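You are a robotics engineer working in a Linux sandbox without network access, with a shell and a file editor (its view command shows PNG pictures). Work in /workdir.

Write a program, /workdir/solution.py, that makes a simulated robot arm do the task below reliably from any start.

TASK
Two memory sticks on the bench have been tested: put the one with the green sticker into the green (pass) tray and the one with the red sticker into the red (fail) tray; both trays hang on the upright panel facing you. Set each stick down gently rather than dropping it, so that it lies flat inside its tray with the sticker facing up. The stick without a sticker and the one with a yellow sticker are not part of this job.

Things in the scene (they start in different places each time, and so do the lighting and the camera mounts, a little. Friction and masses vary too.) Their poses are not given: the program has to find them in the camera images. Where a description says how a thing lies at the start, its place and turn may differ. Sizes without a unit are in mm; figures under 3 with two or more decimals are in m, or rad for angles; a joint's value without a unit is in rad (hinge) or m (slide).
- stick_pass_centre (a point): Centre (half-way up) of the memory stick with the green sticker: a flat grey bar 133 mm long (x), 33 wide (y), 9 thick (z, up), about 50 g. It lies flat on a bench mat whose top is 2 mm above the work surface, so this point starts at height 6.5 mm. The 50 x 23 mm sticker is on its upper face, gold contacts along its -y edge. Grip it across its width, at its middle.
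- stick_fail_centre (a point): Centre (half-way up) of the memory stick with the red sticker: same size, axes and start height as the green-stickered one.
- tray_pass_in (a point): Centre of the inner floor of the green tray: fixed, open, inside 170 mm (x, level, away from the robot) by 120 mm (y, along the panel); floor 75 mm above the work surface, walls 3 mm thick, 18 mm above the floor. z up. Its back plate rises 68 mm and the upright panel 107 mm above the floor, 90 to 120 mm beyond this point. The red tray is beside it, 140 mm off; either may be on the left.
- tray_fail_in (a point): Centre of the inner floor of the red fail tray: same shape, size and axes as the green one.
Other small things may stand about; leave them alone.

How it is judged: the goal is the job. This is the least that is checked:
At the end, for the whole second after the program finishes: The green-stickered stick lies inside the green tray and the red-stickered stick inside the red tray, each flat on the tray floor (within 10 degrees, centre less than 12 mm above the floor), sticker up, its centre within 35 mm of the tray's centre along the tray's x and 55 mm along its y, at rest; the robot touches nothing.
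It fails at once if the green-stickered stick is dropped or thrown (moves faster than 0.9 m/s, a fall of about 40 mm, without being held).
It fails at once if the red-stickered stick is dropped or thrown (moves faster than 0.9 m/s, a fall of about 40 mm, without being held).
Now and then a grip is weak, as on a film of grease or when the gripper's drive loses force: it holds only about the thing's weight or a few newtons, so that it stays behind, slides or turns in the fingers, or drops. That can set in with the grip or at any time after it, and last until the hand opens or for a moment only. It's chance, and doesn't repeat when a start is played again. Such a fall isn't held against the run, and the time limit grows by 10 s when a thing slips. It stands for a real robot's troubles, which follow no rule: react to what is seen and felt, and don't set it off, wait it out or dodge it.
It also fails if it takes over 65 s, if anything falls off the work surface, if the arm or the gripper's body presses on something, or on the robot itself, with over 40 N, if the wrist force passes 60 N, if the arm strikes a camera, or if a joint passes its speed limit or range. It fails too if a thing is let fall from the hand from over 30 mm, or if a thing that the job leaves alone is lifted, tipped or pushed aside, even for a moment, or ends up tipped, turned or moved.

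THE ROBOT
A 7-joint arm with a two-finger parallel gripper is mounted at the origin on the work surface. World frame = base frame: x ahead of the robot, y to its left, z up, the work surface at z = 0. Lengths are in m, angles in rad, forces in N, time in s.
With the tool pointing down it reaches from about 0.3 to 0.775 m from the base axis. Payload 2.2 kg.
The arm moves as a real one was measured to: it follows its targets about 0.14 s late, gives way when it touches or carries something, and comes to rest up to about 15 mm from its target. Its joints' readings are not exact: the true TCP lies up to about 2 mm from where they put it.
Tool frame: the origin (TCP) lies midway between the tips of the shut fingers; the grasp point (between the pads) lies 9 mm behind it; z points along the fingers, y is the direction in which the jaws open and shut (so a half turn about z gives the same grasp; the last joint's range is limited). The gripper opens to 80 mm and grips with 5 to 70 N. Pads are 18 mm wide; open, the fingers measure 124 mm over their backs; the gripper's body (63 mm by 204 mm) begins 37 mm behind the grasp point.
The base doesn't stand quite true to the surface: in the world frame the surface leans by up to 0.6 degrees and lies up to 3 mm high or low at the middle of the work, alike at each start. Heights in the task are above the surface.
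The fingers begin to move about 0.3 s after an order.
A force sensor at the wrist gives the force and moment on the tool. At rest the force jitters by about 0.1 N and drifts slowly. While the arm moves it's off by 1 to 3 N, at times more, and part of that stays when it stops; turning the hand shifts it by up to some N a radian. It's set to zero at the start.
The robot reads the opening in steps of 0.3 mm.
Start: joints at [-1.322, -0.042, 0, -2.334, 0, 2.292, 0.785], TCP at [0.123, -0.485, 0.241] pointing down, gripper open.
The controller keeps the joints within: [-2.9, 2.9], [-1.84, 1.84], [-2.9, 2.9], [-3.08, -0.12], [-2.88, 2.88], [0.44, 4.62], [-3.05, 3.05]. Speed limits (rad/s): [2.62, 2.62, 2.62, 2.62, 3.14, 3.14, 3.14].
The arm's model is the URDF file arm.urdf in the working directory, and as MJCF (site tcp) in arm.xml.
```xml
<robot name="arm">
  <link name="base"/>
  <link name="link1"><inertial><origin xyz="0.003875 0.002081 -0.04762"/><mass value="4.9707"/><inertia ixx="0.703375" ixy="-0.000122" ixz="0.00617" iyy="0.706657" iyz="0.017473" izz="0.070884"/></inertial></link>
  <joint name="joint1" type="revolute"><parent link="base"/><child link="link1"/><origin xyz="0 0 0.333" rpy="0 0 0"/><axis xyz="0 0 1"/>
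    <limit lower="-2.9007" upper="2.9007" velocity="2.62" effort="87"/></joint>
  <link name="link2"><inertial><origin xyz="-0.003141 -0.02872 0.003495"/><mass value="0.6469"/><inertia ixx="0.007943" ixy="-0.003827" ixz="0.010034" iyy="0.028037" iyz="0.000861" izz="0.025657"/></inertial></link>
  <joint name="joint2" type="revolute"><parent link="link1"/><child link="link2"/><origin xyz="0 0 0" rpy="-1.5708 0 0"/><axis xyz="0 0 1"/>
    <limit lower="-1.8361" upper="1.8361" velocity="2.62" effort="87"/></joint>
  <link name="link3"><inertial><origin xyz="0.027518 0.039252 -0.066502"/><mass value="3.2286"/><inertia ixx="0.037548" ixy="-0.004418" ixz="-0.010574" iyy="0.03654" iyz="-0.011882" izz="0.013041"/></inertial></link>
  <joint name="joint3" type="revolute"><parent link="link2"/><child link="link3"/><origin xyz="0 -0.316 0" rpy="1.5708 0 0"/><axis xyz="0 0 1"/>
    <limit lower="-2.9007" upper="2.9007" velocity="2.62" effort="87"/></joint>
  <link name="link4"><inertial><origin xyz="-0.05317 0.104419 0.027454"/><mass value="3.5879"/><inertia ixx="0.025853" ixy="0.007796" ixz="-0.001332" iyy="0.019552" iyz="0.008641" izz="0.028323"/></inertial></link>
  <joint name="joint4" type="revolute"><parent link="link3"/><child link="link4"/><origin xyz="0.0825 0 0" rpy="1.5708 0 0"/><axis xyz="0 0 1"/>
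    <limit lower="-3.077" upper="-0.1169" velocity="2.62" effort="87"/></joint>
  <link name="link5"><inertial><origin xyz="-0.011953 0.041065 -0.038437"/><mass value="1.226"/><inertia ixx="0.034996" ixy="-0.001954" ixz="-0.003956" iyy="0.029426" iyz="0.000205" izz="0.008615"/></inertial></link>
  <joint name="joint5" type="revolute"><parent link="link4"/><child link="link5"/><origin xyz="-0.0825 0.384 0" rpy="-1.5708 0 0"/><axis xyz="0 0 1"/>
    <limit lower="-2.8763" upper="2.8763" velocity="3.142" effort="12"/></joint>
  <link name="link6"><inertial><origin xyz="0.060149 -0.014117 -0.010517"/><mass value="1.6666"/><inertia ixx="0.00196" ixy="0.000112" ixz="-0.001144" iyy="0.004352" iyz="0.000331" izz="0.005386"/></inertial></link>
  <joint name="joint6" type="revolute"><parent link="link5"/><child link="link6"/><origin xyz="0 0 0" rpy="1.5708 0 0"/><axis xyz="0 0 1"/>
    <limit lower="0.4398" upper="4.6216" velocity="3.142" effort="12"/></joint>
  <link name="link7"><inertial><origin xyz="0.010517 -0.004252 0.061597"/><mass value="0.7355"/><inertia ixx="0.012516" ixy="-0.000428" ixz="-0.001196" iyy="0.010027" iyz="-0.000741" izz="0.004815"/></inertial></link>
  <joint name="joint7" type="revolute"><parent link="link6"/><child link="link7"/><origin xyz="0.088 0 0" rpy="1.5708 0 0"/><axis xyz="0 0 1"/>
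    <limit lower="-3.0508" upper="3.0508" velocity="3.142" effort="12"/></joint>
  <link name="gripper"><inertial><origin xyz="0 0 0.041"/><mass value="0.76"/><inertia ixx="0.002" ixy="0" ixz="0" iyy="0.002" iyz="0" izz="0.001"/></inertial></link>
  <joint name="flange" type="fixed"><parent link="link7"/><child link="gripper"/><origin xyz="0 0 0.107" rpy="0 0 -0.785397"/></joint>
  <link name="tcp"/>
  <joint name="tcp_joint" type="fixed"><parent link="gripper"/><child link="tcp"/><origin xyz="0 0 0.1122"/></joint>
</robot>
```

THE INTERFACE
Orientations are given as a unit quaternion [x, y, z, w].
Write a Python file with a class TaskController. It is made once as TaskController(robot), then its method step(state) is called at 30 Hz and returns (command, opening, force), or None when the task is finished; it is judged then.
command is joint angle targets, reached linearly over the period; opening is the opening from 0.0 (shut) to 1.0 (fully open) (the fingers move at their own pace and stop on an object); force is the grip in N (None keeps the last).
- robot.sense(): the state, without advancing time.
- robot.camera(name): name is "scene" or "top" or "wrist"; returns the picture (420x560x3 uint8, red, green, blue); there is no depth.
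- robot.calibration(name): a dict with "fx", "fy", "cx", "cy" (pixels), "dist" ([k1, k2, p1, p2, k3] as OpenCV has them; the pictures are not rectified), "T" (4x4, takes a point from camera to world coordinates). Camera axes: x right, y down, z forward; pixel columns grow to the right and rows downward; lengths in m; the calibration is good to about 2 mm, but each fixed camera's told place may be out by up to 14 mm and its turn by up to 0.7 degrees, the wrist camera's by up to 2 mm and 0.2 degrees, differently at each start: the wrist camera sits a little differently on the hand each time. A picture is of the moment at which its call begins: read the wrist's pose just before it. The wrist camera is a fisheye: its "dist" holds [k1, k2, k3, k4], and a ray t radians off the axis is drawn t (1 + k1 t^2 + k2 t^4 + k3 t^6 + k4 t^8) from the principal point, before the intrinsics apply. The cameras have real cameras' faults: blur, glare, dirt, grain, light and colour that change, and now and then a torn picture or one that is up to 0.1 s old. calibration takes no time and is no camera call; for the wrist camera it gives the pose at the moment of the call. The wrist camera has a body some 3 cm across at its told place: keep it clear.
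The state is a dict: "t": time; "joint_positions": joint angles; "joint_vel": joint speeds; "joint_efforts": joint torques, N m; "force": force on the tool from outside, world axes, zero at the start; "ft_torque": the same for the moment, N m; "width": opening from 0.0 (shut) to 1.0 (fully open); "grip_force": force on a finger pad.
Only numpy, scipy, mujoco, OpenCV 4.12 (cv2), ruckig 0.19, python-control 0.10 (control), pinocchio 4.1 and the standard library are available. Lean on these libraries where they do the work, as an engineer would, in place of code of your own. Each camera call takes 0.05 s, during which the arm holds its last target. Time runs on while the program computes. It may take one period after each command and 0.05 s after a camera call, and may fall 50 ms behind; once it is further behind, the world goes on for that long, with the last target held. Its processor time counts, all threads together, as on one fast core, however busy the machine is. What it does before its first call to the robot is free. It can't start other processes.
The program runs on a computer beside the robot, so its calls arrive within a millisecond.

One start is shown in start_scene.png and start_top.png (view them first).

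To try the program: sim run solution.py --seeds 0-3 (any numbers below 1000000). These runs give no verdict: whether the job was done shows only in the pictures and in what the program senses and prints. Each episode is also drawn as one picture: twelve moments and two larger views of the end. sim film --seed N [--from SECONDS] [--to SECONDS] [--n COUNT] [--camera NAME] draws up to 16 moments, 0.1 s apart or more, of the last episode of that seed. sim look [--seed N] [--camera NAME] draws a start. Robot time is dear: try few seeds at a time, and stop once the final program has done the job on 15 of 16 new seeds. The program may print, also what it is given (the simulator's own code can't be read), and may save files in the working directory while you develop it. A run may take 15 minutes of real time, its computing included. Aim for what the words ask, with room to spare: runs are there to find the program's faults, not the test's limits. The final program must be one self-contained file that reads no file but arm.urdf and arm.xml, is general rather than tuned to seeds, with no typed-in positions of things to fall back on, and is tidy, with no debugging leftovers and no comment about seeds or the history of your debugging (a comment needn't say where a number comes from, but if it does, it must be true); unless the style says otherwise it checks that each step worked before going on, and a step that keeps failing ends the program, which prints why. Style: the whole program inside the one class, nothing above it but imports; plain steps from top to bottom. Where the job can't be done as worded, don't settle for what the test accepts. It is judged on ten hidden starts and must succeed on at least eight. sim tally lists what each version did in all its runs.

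View /workdir/start_scene.png

View /workdir/start_top.png

```bash
cd /workdir; ls -la; cat arm.xml; sim --help; nproc
```

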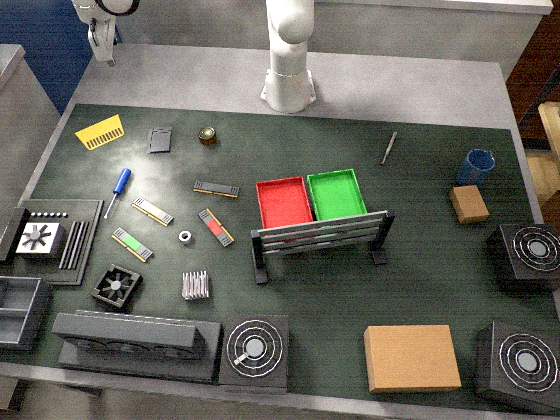

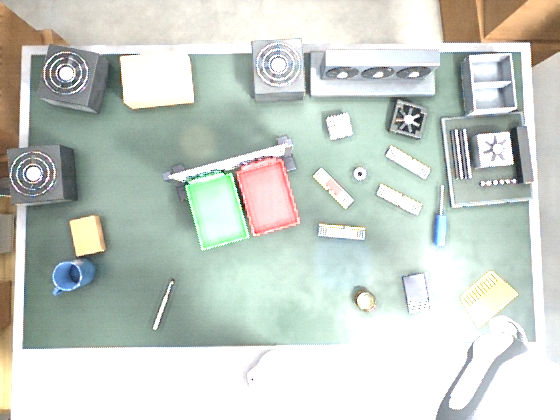

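```text
total 828
drwxr-xr-x  3 agent agent   4096 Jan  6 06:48 .
drwxr-xr-x 23 root  root    4096 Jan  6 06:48 ..
-rw-r--r--  1 agent agent   3568 Jan  1  1970 arm.urdf
-rw-r--r--  1 agent agent   2534 Jan  1  1970 arm.xml
drwxr-xr-x  2 agent agent   4096 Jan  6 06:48 pics
-rw-r--r--  1 agent agent 524002 Jan  1  1970 start_scene.png
-rw-r--r--  1 agent agent 300686 Jan  1  1970 start_top.png
<mujoco model="arm">
  <compiler angle="radian" eulerseq="XYZ"/>
  <worldbody>
    <body name="link1" pos="0 0 0.333" euler="0 0 0">
      <joint name="joint1" axis="0 0 1" range="-2.9007 2.9007" armature="0.258"/>
      <inertial pos="0.003875 0.002081 -0.04762" mass="4.9707" fullinertia="0.703375 0.706657 0.070884 -0.000122 0.00617 0.017473"/>
      <body name="link2" pos="0 0 0" euler="-1.5708 0 0">
        <joint name="joint2" axis="0 0 1" range="-1.8361 1.8361" armature="0.307"/>
        <inertial pos="-0.003141 -0.02872 0.003495" mass="0.6469" fullinertia="0.007943 0.028037 0.025657 -0.003827 0.010034 0.000861"/>
        <body name="link3" pos="0 -0.316 0" euler="1.5708 0 0">
          <joint name="joint3" axis="0 0 1" range="-2.9007 2.9007" armature="0.185"/>
          <inertial pos="0.027518 0.039252 -0.066502" mass="3.2286" fullinertia="0.037548 0.03654 0.013041 -0.004418 -0.010574 -0.011882"/>
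          <body name="link4" pos="0.0825 0 0" euler="1.5708 0 0">
            <joint name="joint4" axis="0 0 1" range="-3.077 -0.1169" armature="0.19"/>
            <inertial pos="-0.05317 0.104419 0.027454" mass="3.5879" fullinertia="0.025853 0.019552 0.028323 0.007796 -0.001332 0.008641"/>
            <body name="link5" pos="-0.0825 0.384 0" euler="-1.5708 0 0">
              <joint name="joint5" axis="0 0 1" range="-2.8763 2.8763" armature="0.03"/>
              <inertial pos="-0.011953 0.041065 -0.038437" mass="1.226" fullinertia="0.034996 0.029426 0.008615 -0.001954 -0.003956 0.000205"/>
              <body name="link6" pos="0 0 0" euler="1.5708 0 0">
                <joint name="joint6" axis="0 0 1" range="0.4398 4.6216" armature="0.056"/>
                <inertial pos="0.060149 -0.014117 -0.010517" mass="1.6666" fullinertia="0.00196 0.004352 0.005386 0.000112 -0.001144 0.000331"/>
                <body name="link7" pos="0.088 0 0" euler="1.5708 0 0">
                  <joint name="joint7" axis="0 0 1" range="-3.0508 3.0508" armature="0.037"/>
                  <inertial pos="0.010517 -0.004252 0.061597" mass="0.7355" fullinertia="0.012516 0.010027 0.004815 -0.000428 -0.001196 -0.000741"/>
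                  <body name="gripper" pos="0 0 0.107" euler="0 0 -0.785397">
                    <inertial pos="0 0 0.041" mass="0.76" diaginertia="0.002 0.002 0.001"/>
                    <site name="tcp" pos="0 0 0.1122"/>
                  </body>
                </body>
              </body>
            </body>
          </body>
        </body>
      </body>
    </body>
  </worldbody>
</mujoco>usage: sim [-h] {run,look,film,tally} ...

positional arguments:
  {run,look,film,tally}

options:
  -h, --help            show this help message and exit
4
```

```bash
cd /workdir; for c in run look film tally; do sim $c --help; done; for s in 1 2 3 4 5 6; do sim look --seed $s; done; sim look --seed 1 --camera wrist; ls pics; python3 -c "import cv2, matplotlib"
```

```text
usage: sim run [-h] [--seeds SEEDS] [--film] program

positional arguments:
  program

options:
  -h, --help     show this help message and exit
  --seeds SEEDS
  --film
usage: sim look [-h] [--seed SEED] [--camera CAMERA]

options:
  -h, --help       show this help message and exit
  --seed SEED
  --camera CAMERA
usage: sim film [-h] [--seed SEED] [--from START] [--to STOP] [--n N]
                [--camera CAMERA]

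options:
  -h, --help       show this help message and exit
  --seed SEED
  --from START
  --to STOP
  --n N
  --camera CAMERA
usage: sim tally [-h] [program]

positional arguments:
  program

options:
  -h, --help  show this help message and exit
picture: /workdir/pics/look_1.png
picture: /workdir/pics/look_2.png
picture: /workdir/pics/look_3.png
picture: /workdir/pics/look_4.png
picture: /workdir/pics/look_5.png
picture: /workdir/pics/look_6.png
picture: /workdir/pics/look_7.png
look_1.png
look_2.png
look_3.png
look_4.png
look_5.png
look_6.png
look_7.png
```

```bash
cd /workdir; python3 -c "
import cv2,numpy as np
im=[cv2.imread(f'pics/look_{i}.png') for i in range(1,8)]
print([i.shape for i in im])
cv2.imwrite('m.png',np.vstack([np.hstack(im[0:3]),np.hstack(im[3:6])]))"
```

View /workdir/m.png

View /workdir/pics/look_7.png

```text
[(420, 560, 3), (420, 560, 3), (420, 560, 3), (420, 560, 3), (420, 560, 3), (420, 560, 3), (420, 560, 3)]
```

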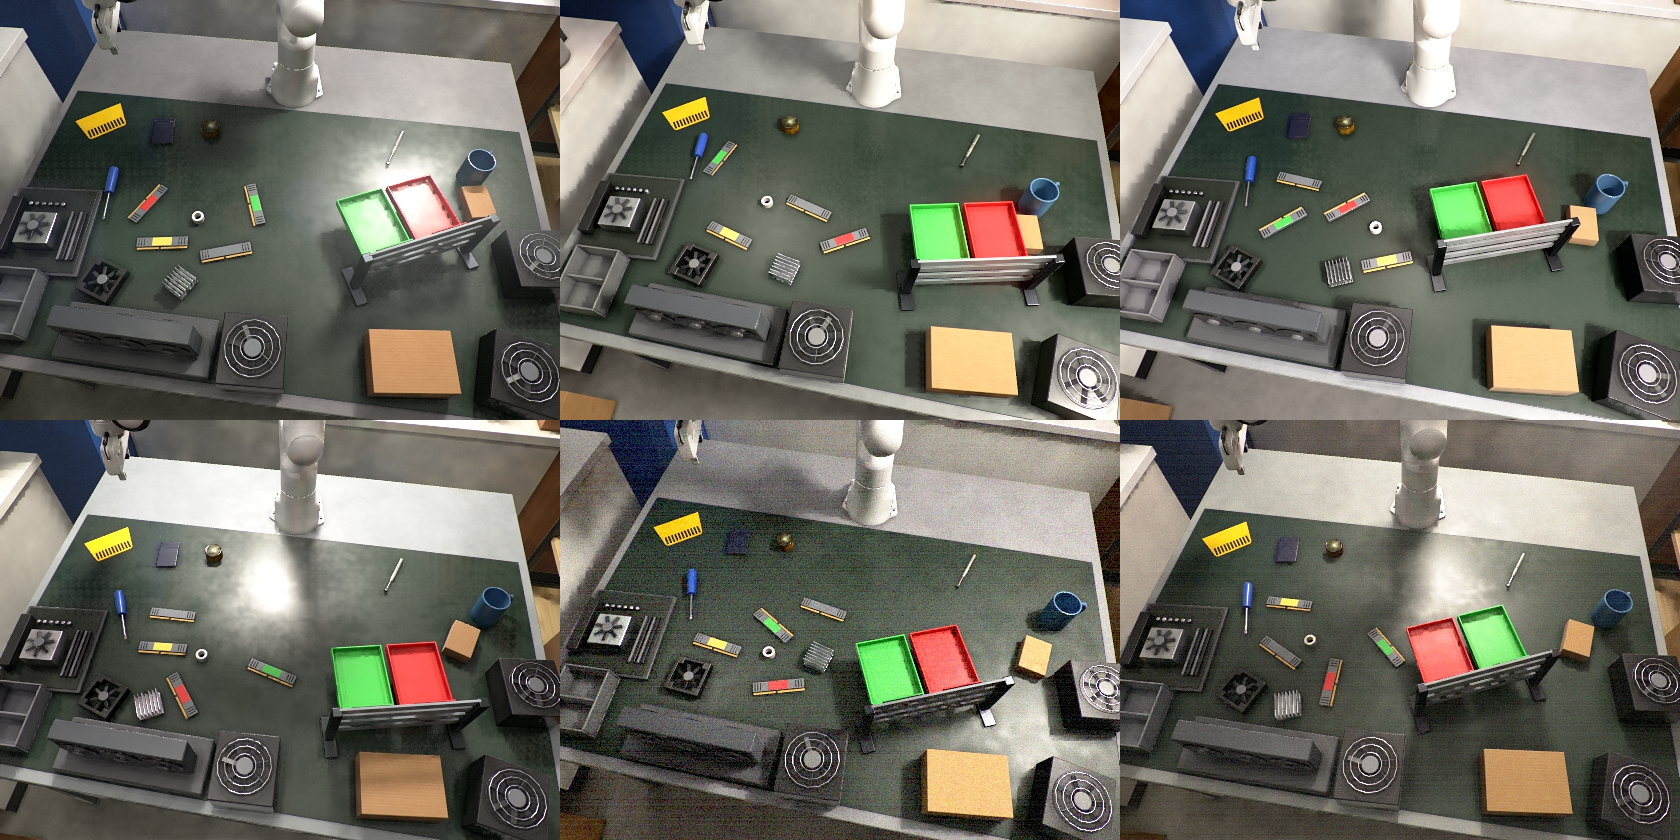

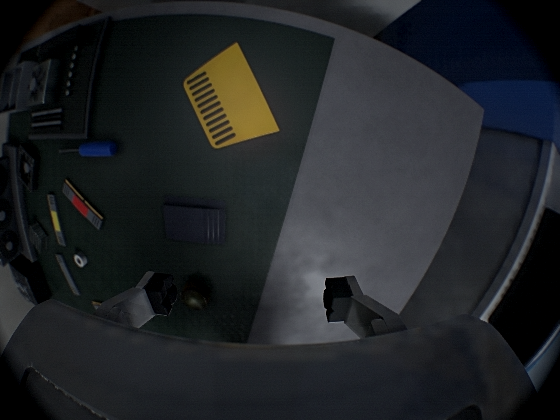

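```bash
cd /workdir; mkdir -p data; cat > probe.py <<'E'
import numpy as np, mujoco, cv2, pickle, time
from scipy.spatial.transform import Rotation as Rot
class TaskController:
    def __init__(s, robot):
        s.r=robot; s.m=mujoco.MjModel.from_xml_path('arm.xml'); s.d=mujoco.MjData(s.m)
        s.g=s.run(); s.log=[]; s.shots=[]
    def fk(s,q):
        s.d.qpos[:]=q; mujoco.mj_kinematics(s.m,s.d); mujoco.mj_comPos(s.m,s.d)
        return s.d.site_xpos[0].copy(), s.d.site_xmat[0].reshape(3,3).copy()
    def ik(s,p,R,q):
        q=q.copy()
        for i in range(50):
            a,B=s.fk(q); e=np.r_[p-a,Rot.from_matrix(R@B.T).as_rotvec()]
            J=np.zeros((6,7)); mujoco.mj_jacSite(s.m,s.d,J[:3],J[3:],0); J[:,2]=0
            q+=np.clip(np.linalg.lstsq(J,e,rcond=None)[0],-.2,.2)
        return q
    def step(s,st):
        s.st=st
        o=next(s.g,None)
        if o: s.log.append((st,o[0]))
        return o
    def shot(s,n,tag):
        st=s.r.sense(); c=s.r.calibration(n); im=s.r.camera(n)
        s.shots.append(dict(name=n,tag=tag,st=st,cal=c,im=im,fk=s.fk(st['joint_positions'])))
    def go(s,p,yaw,T,o=1.):
        R=Rot.from_euler('z',yaw).as_matrix()@np.diag([1,-1,-1.])
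        q1=s.ik(np.array(p),R,s.q); n=int(T*30)
        for i in range(1,n+21):
            u=min(1,i/n); u=u**3*(10-15*u+6*u*u)
            yield s.q+(q1-s.q)*u,o,20
        s.q=q1
        print(p,np.round(s.fk(s.st['joint_positions'])[0]-p,4),np.round(q1,2),np.round(s.st['force'],2))
    def run(s):
        s.q=np.array(s.st['joint_positions']); print(s.st)
        for n in ['scene','top','wrist']:
            s.shot(n,'start'); s.shot(n,'start'); 
        p,R=s.fk(s.q); T=np.eye(4);T[:3,:3]=R;T[:3,3]=p
        np.set_printoptions(precision=4,suppress=True)
        for n in ['scene','top','wrist']: print(n,s.r.calibration(n))
        print(T,np.linalg.inv(T)@s.r.calibration('wrist')['T'])
        for k,(p,yaw) in enumerate([((.42,-.25,.26),0),((.42,-.2,.16),0),((.40,.15,.26),0)]):
            yield from s.go(p,yaw,1.6,[1,.62,.42][k])
            s.shot('wrist',k); s.shot('wrist',k); s.shot('top',k); s.shot('scene',k)
        pickle.dump((s.shots,s.log),open(f'data/probe_{int(time.time()*1000)}.pkl','wb'))
E
sim run probe.py --seeds 5-6; ls data pics
```

```text
seed 5: ran (9.0 s)
  peaks (forces smoothed over 0.04 s; joint_speed as a share of its limit): {'wrist_N': 1.5, 'joint_speed': 0.37}
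  printed:
    {'t': 0.0, 'joint_positions': array([-1.32209842e+00, -4.09998154e-02,  1.10458612e-04, -2.33408777e+00,
            1.66220371e-06,  2.29225350e+00,  7.85395205e-01]), 'joint_vel': array([-0.00051694, -0.00105905,  0.00026669, -0.00032649,  0.00053485,
           -0.00167351, -0.0008158 ]), 'joint_efforts': array([ 1.20029690e-01, -2.67004205e+01,  1.04652250e-01,  2.08518202e+01,
            4.58486380e-01,  2.32105536e+00, -2.36568647e-02]), 'force': array([0., 0., 0.]), 'ft_torque': array([-0.00119841,  0.00320776,  0.00514207]), 'grip_force': 0.0, 'width': 1.0009937888198757}
    scene {'fx': 405.2241666666667, 'fy': 405.0491666666667, 'cx': 279.6808333333333, 'cy': 214.36499999999998, 'dist': array([-0.0074, -0.0532, -0.0006,  0.    ,  0.0362]), 'T': array([[-0.193 ,  0.8523, -0.4861,  1.0348],
           [ 0.9811,  0.1731, -0.0859,  0.0826],
           [ 0.0109, -0.4936, -0.8696,  0.9799],
           [ 0.    ,  0.    ,  0.    ,  1.    ]])}
    top {'fx': 425.91499999999996, 'fy': 425.91499999999996, 'cx': 276.805, 'cy': 189.98749999999998, 'dist': array([0., 0., 0., 0., 0.]), 'T': array([[-0.0215, -0.998 ,  0.0591,  0.4435],
           [-0.9996,  0.0205, -0.0168,  0.0152],
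           [ 0.0155, -0.0594, -0.9981,  1.2203],
           [ 0.    ,  0.    ,  0.    ,  1.    ]])}
    wrist {'fx': 232.00187499999998, 'fy': 232.29062500000003, 'cx': 276.4025, 'cy': 208.84375, 'dist': array([-0.0184, -0.0012, -0.0013,  0.    ]), 'T': array([[-0.9691, -0.2305, -0.0875,  0.1291],
           [-0.2465,  0.9056,  0.345 , -0.5628],
           [-0.0003,  0.3559, -0.9345,  0.3339],
           [ 0.    ,  0.    ,  0.    ,  1.    ]])}
    [[ 0.2462 -0.9692 -0.0002  0.1231]
     [-0.9692 -0.2463  0.0008 -0.4846]
     [-0.0008 -0.     -1.      0.2409]
     [ 0.      0.      0.      1.    ]] [[ 0.0003 -0.9348 -0.3551  0.0772]
     [ 1.      0.0004 -0.0002  0.0134]
     [ 0.0003 -0.3551  0.9348 -0.0931]
     [ 0.      0.      0.      1.    ]]
    (0.42, -0.25, 0.26) [ 0.0077 -0.0016 -0.0077] [-0.54 -0.1   0.   -2.35  0.    2.25  0.25] [-1.21 -1.87 -0.17]
    (0.42, -0.2, 0.16) [-0.0008 -0.0014  0.0003] [-0.44  0.02  0.   -2.51 -0.    2.53  0.34] [-0.86 -2.02  0.35]
    (0.4, 0.15, 0.26) [ 0.0067  0.0014 -0.0061] [ 0.36 -0.29  0.   -2.54  0.    2.26  1.14] [-1.03 -2.11 -0.13]
seed 6: ran (9.0 s)
  peaks (forces smoothed over 0.04 s; joint_speed as a share of its limit): {'wrist_N': 1.5, 'joint_speed': 0.37}
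  printed:
    {'t': 0.0, 'joint_positions': array([-1.32210213e+00, -4.10002105e-02,  1.10371716e-04, -2.33408513e+00,
           -2.71366639e-06,  2.29225947e+00,  7.85399367e-01]), 'joint_vel': array([ 2.13013538e-05, -7.06854915e-04, -3.36167232e-04, -1.17112922e-05,
            3.05342336e-04, -7.06327460e-04, -1.63329481e-04]), 'joint_efforts': array([  0.13621399, -26.62838073,   0.10402684,  20.91055017,
             0.44189185,   2.34963216,  -0.0657905 ]), 'force': array([0., 0., 0.]), 'ft_torque': array([0.00623858, 0.00227029, 0.0028935 ]), 'grip_force': 0.0, 'width': 1.0009937888198757}
    scene {'fx': 405.2241666666667, 'fy': 405.0491666666667, 'cx': 279.6808333333333, 'cy': 214.36499999999998, 'dist': array([-0.0074, -0.0532, -0.0006,  0.    ,  0.0362]), 'T': array([[-0.1529,  0.8616, -0.4839,  1.0283],
           [ 0.9882,  0.1359, -0.0704,  0.0907],
           [ 0.0051, -0.489 , -0.8723,  0.9888],
           [ 0.    ,  0.    ,  0.    ,  1.    ]])}
    top {'fx': 425.91499999999996, 'fy': 425.91499999999996, 'cx': 276.805, 'cy': 189.98749999999998, 'dist': array([0., 0., 0., 0., 0.]), 'T': array([[ 0.0159, -0.9986,  0.0495,  0.4672],
           [-0.9999, -0.0161, -0.0035, -0.0089],
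           [ 0.0043, -0.0495, -0.9988,  1.2282],
           [ 0.    ,  0.    ,  0.    ,  1.    ]])}
    wrist {'fx': 232.00187499999998, 'fy': 232.29062500000003, 'cx': 276.4025, 'cy': 208.84375, 'dist': array([-0.0184, -0.0012, -0.0013,  0.    ]), 'T': array([[-0.9691, -0.2305, -0.0875,  0.1291],
           [-0.2465,  0.9056,  0.345 , -0.5628],
           [-0.0003,  0.3559, -0.9345,  0.3339],
           [ 0.    ,  0.    ,  0.    ,  1.    ]])}
    [[ 0.2462 -0.9692 -0.0002  0.1231]
     [-0.9692 -0.2462  0.0008 -0.4846]
     [-0.0008 -0.     -1.      0.2409]
     [ 0.      0.      0.      1.    ]] [[ 0.0003 -0.9348 -0.3551  0.0772]
     [ 1.      0.0004 -0.0002  0.0134]
     [ 0.0003 -0.3551  0.9348 -0.0931]
     [ 0.      0.      0.      1.    ]]
    (0.42, -0.25, 0.26) [ 0.0077 -0.0016 -0.0077] [-0.54 -0.1   0.   -2.35  0.    2.25  0.25] [-3.21 -0.73  0.04]
    (0.42, -0.2, 0.16) [-0.0008 -0.0014  0.0003] [-0.44  0.02  0.   -2.51 -0.    2.53  0.34] [-3.36 -1.14  0.14]
    (0.4, 0.15, 0.26) [ 0.0067  0.0014 -0.0061] [ 0.36 -0.29  0.   -2.54  0.    2.26  1.14] [-3.43 -0.94  0.11]
seed 5 drawn, picture: /workdir/pics/film_2_5.png
seed 6 drawn, picture: /workdir/pics/film_2_6.png
2 run
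data:
probe_1799218251731.pkl
probe_1799218252806.pkl

pics:
film_2_5.png
film_2_6.png
look_1.png
look_2.png
look_3.png
look_4.png
look_5.png
look_6.png
look_7.png
```

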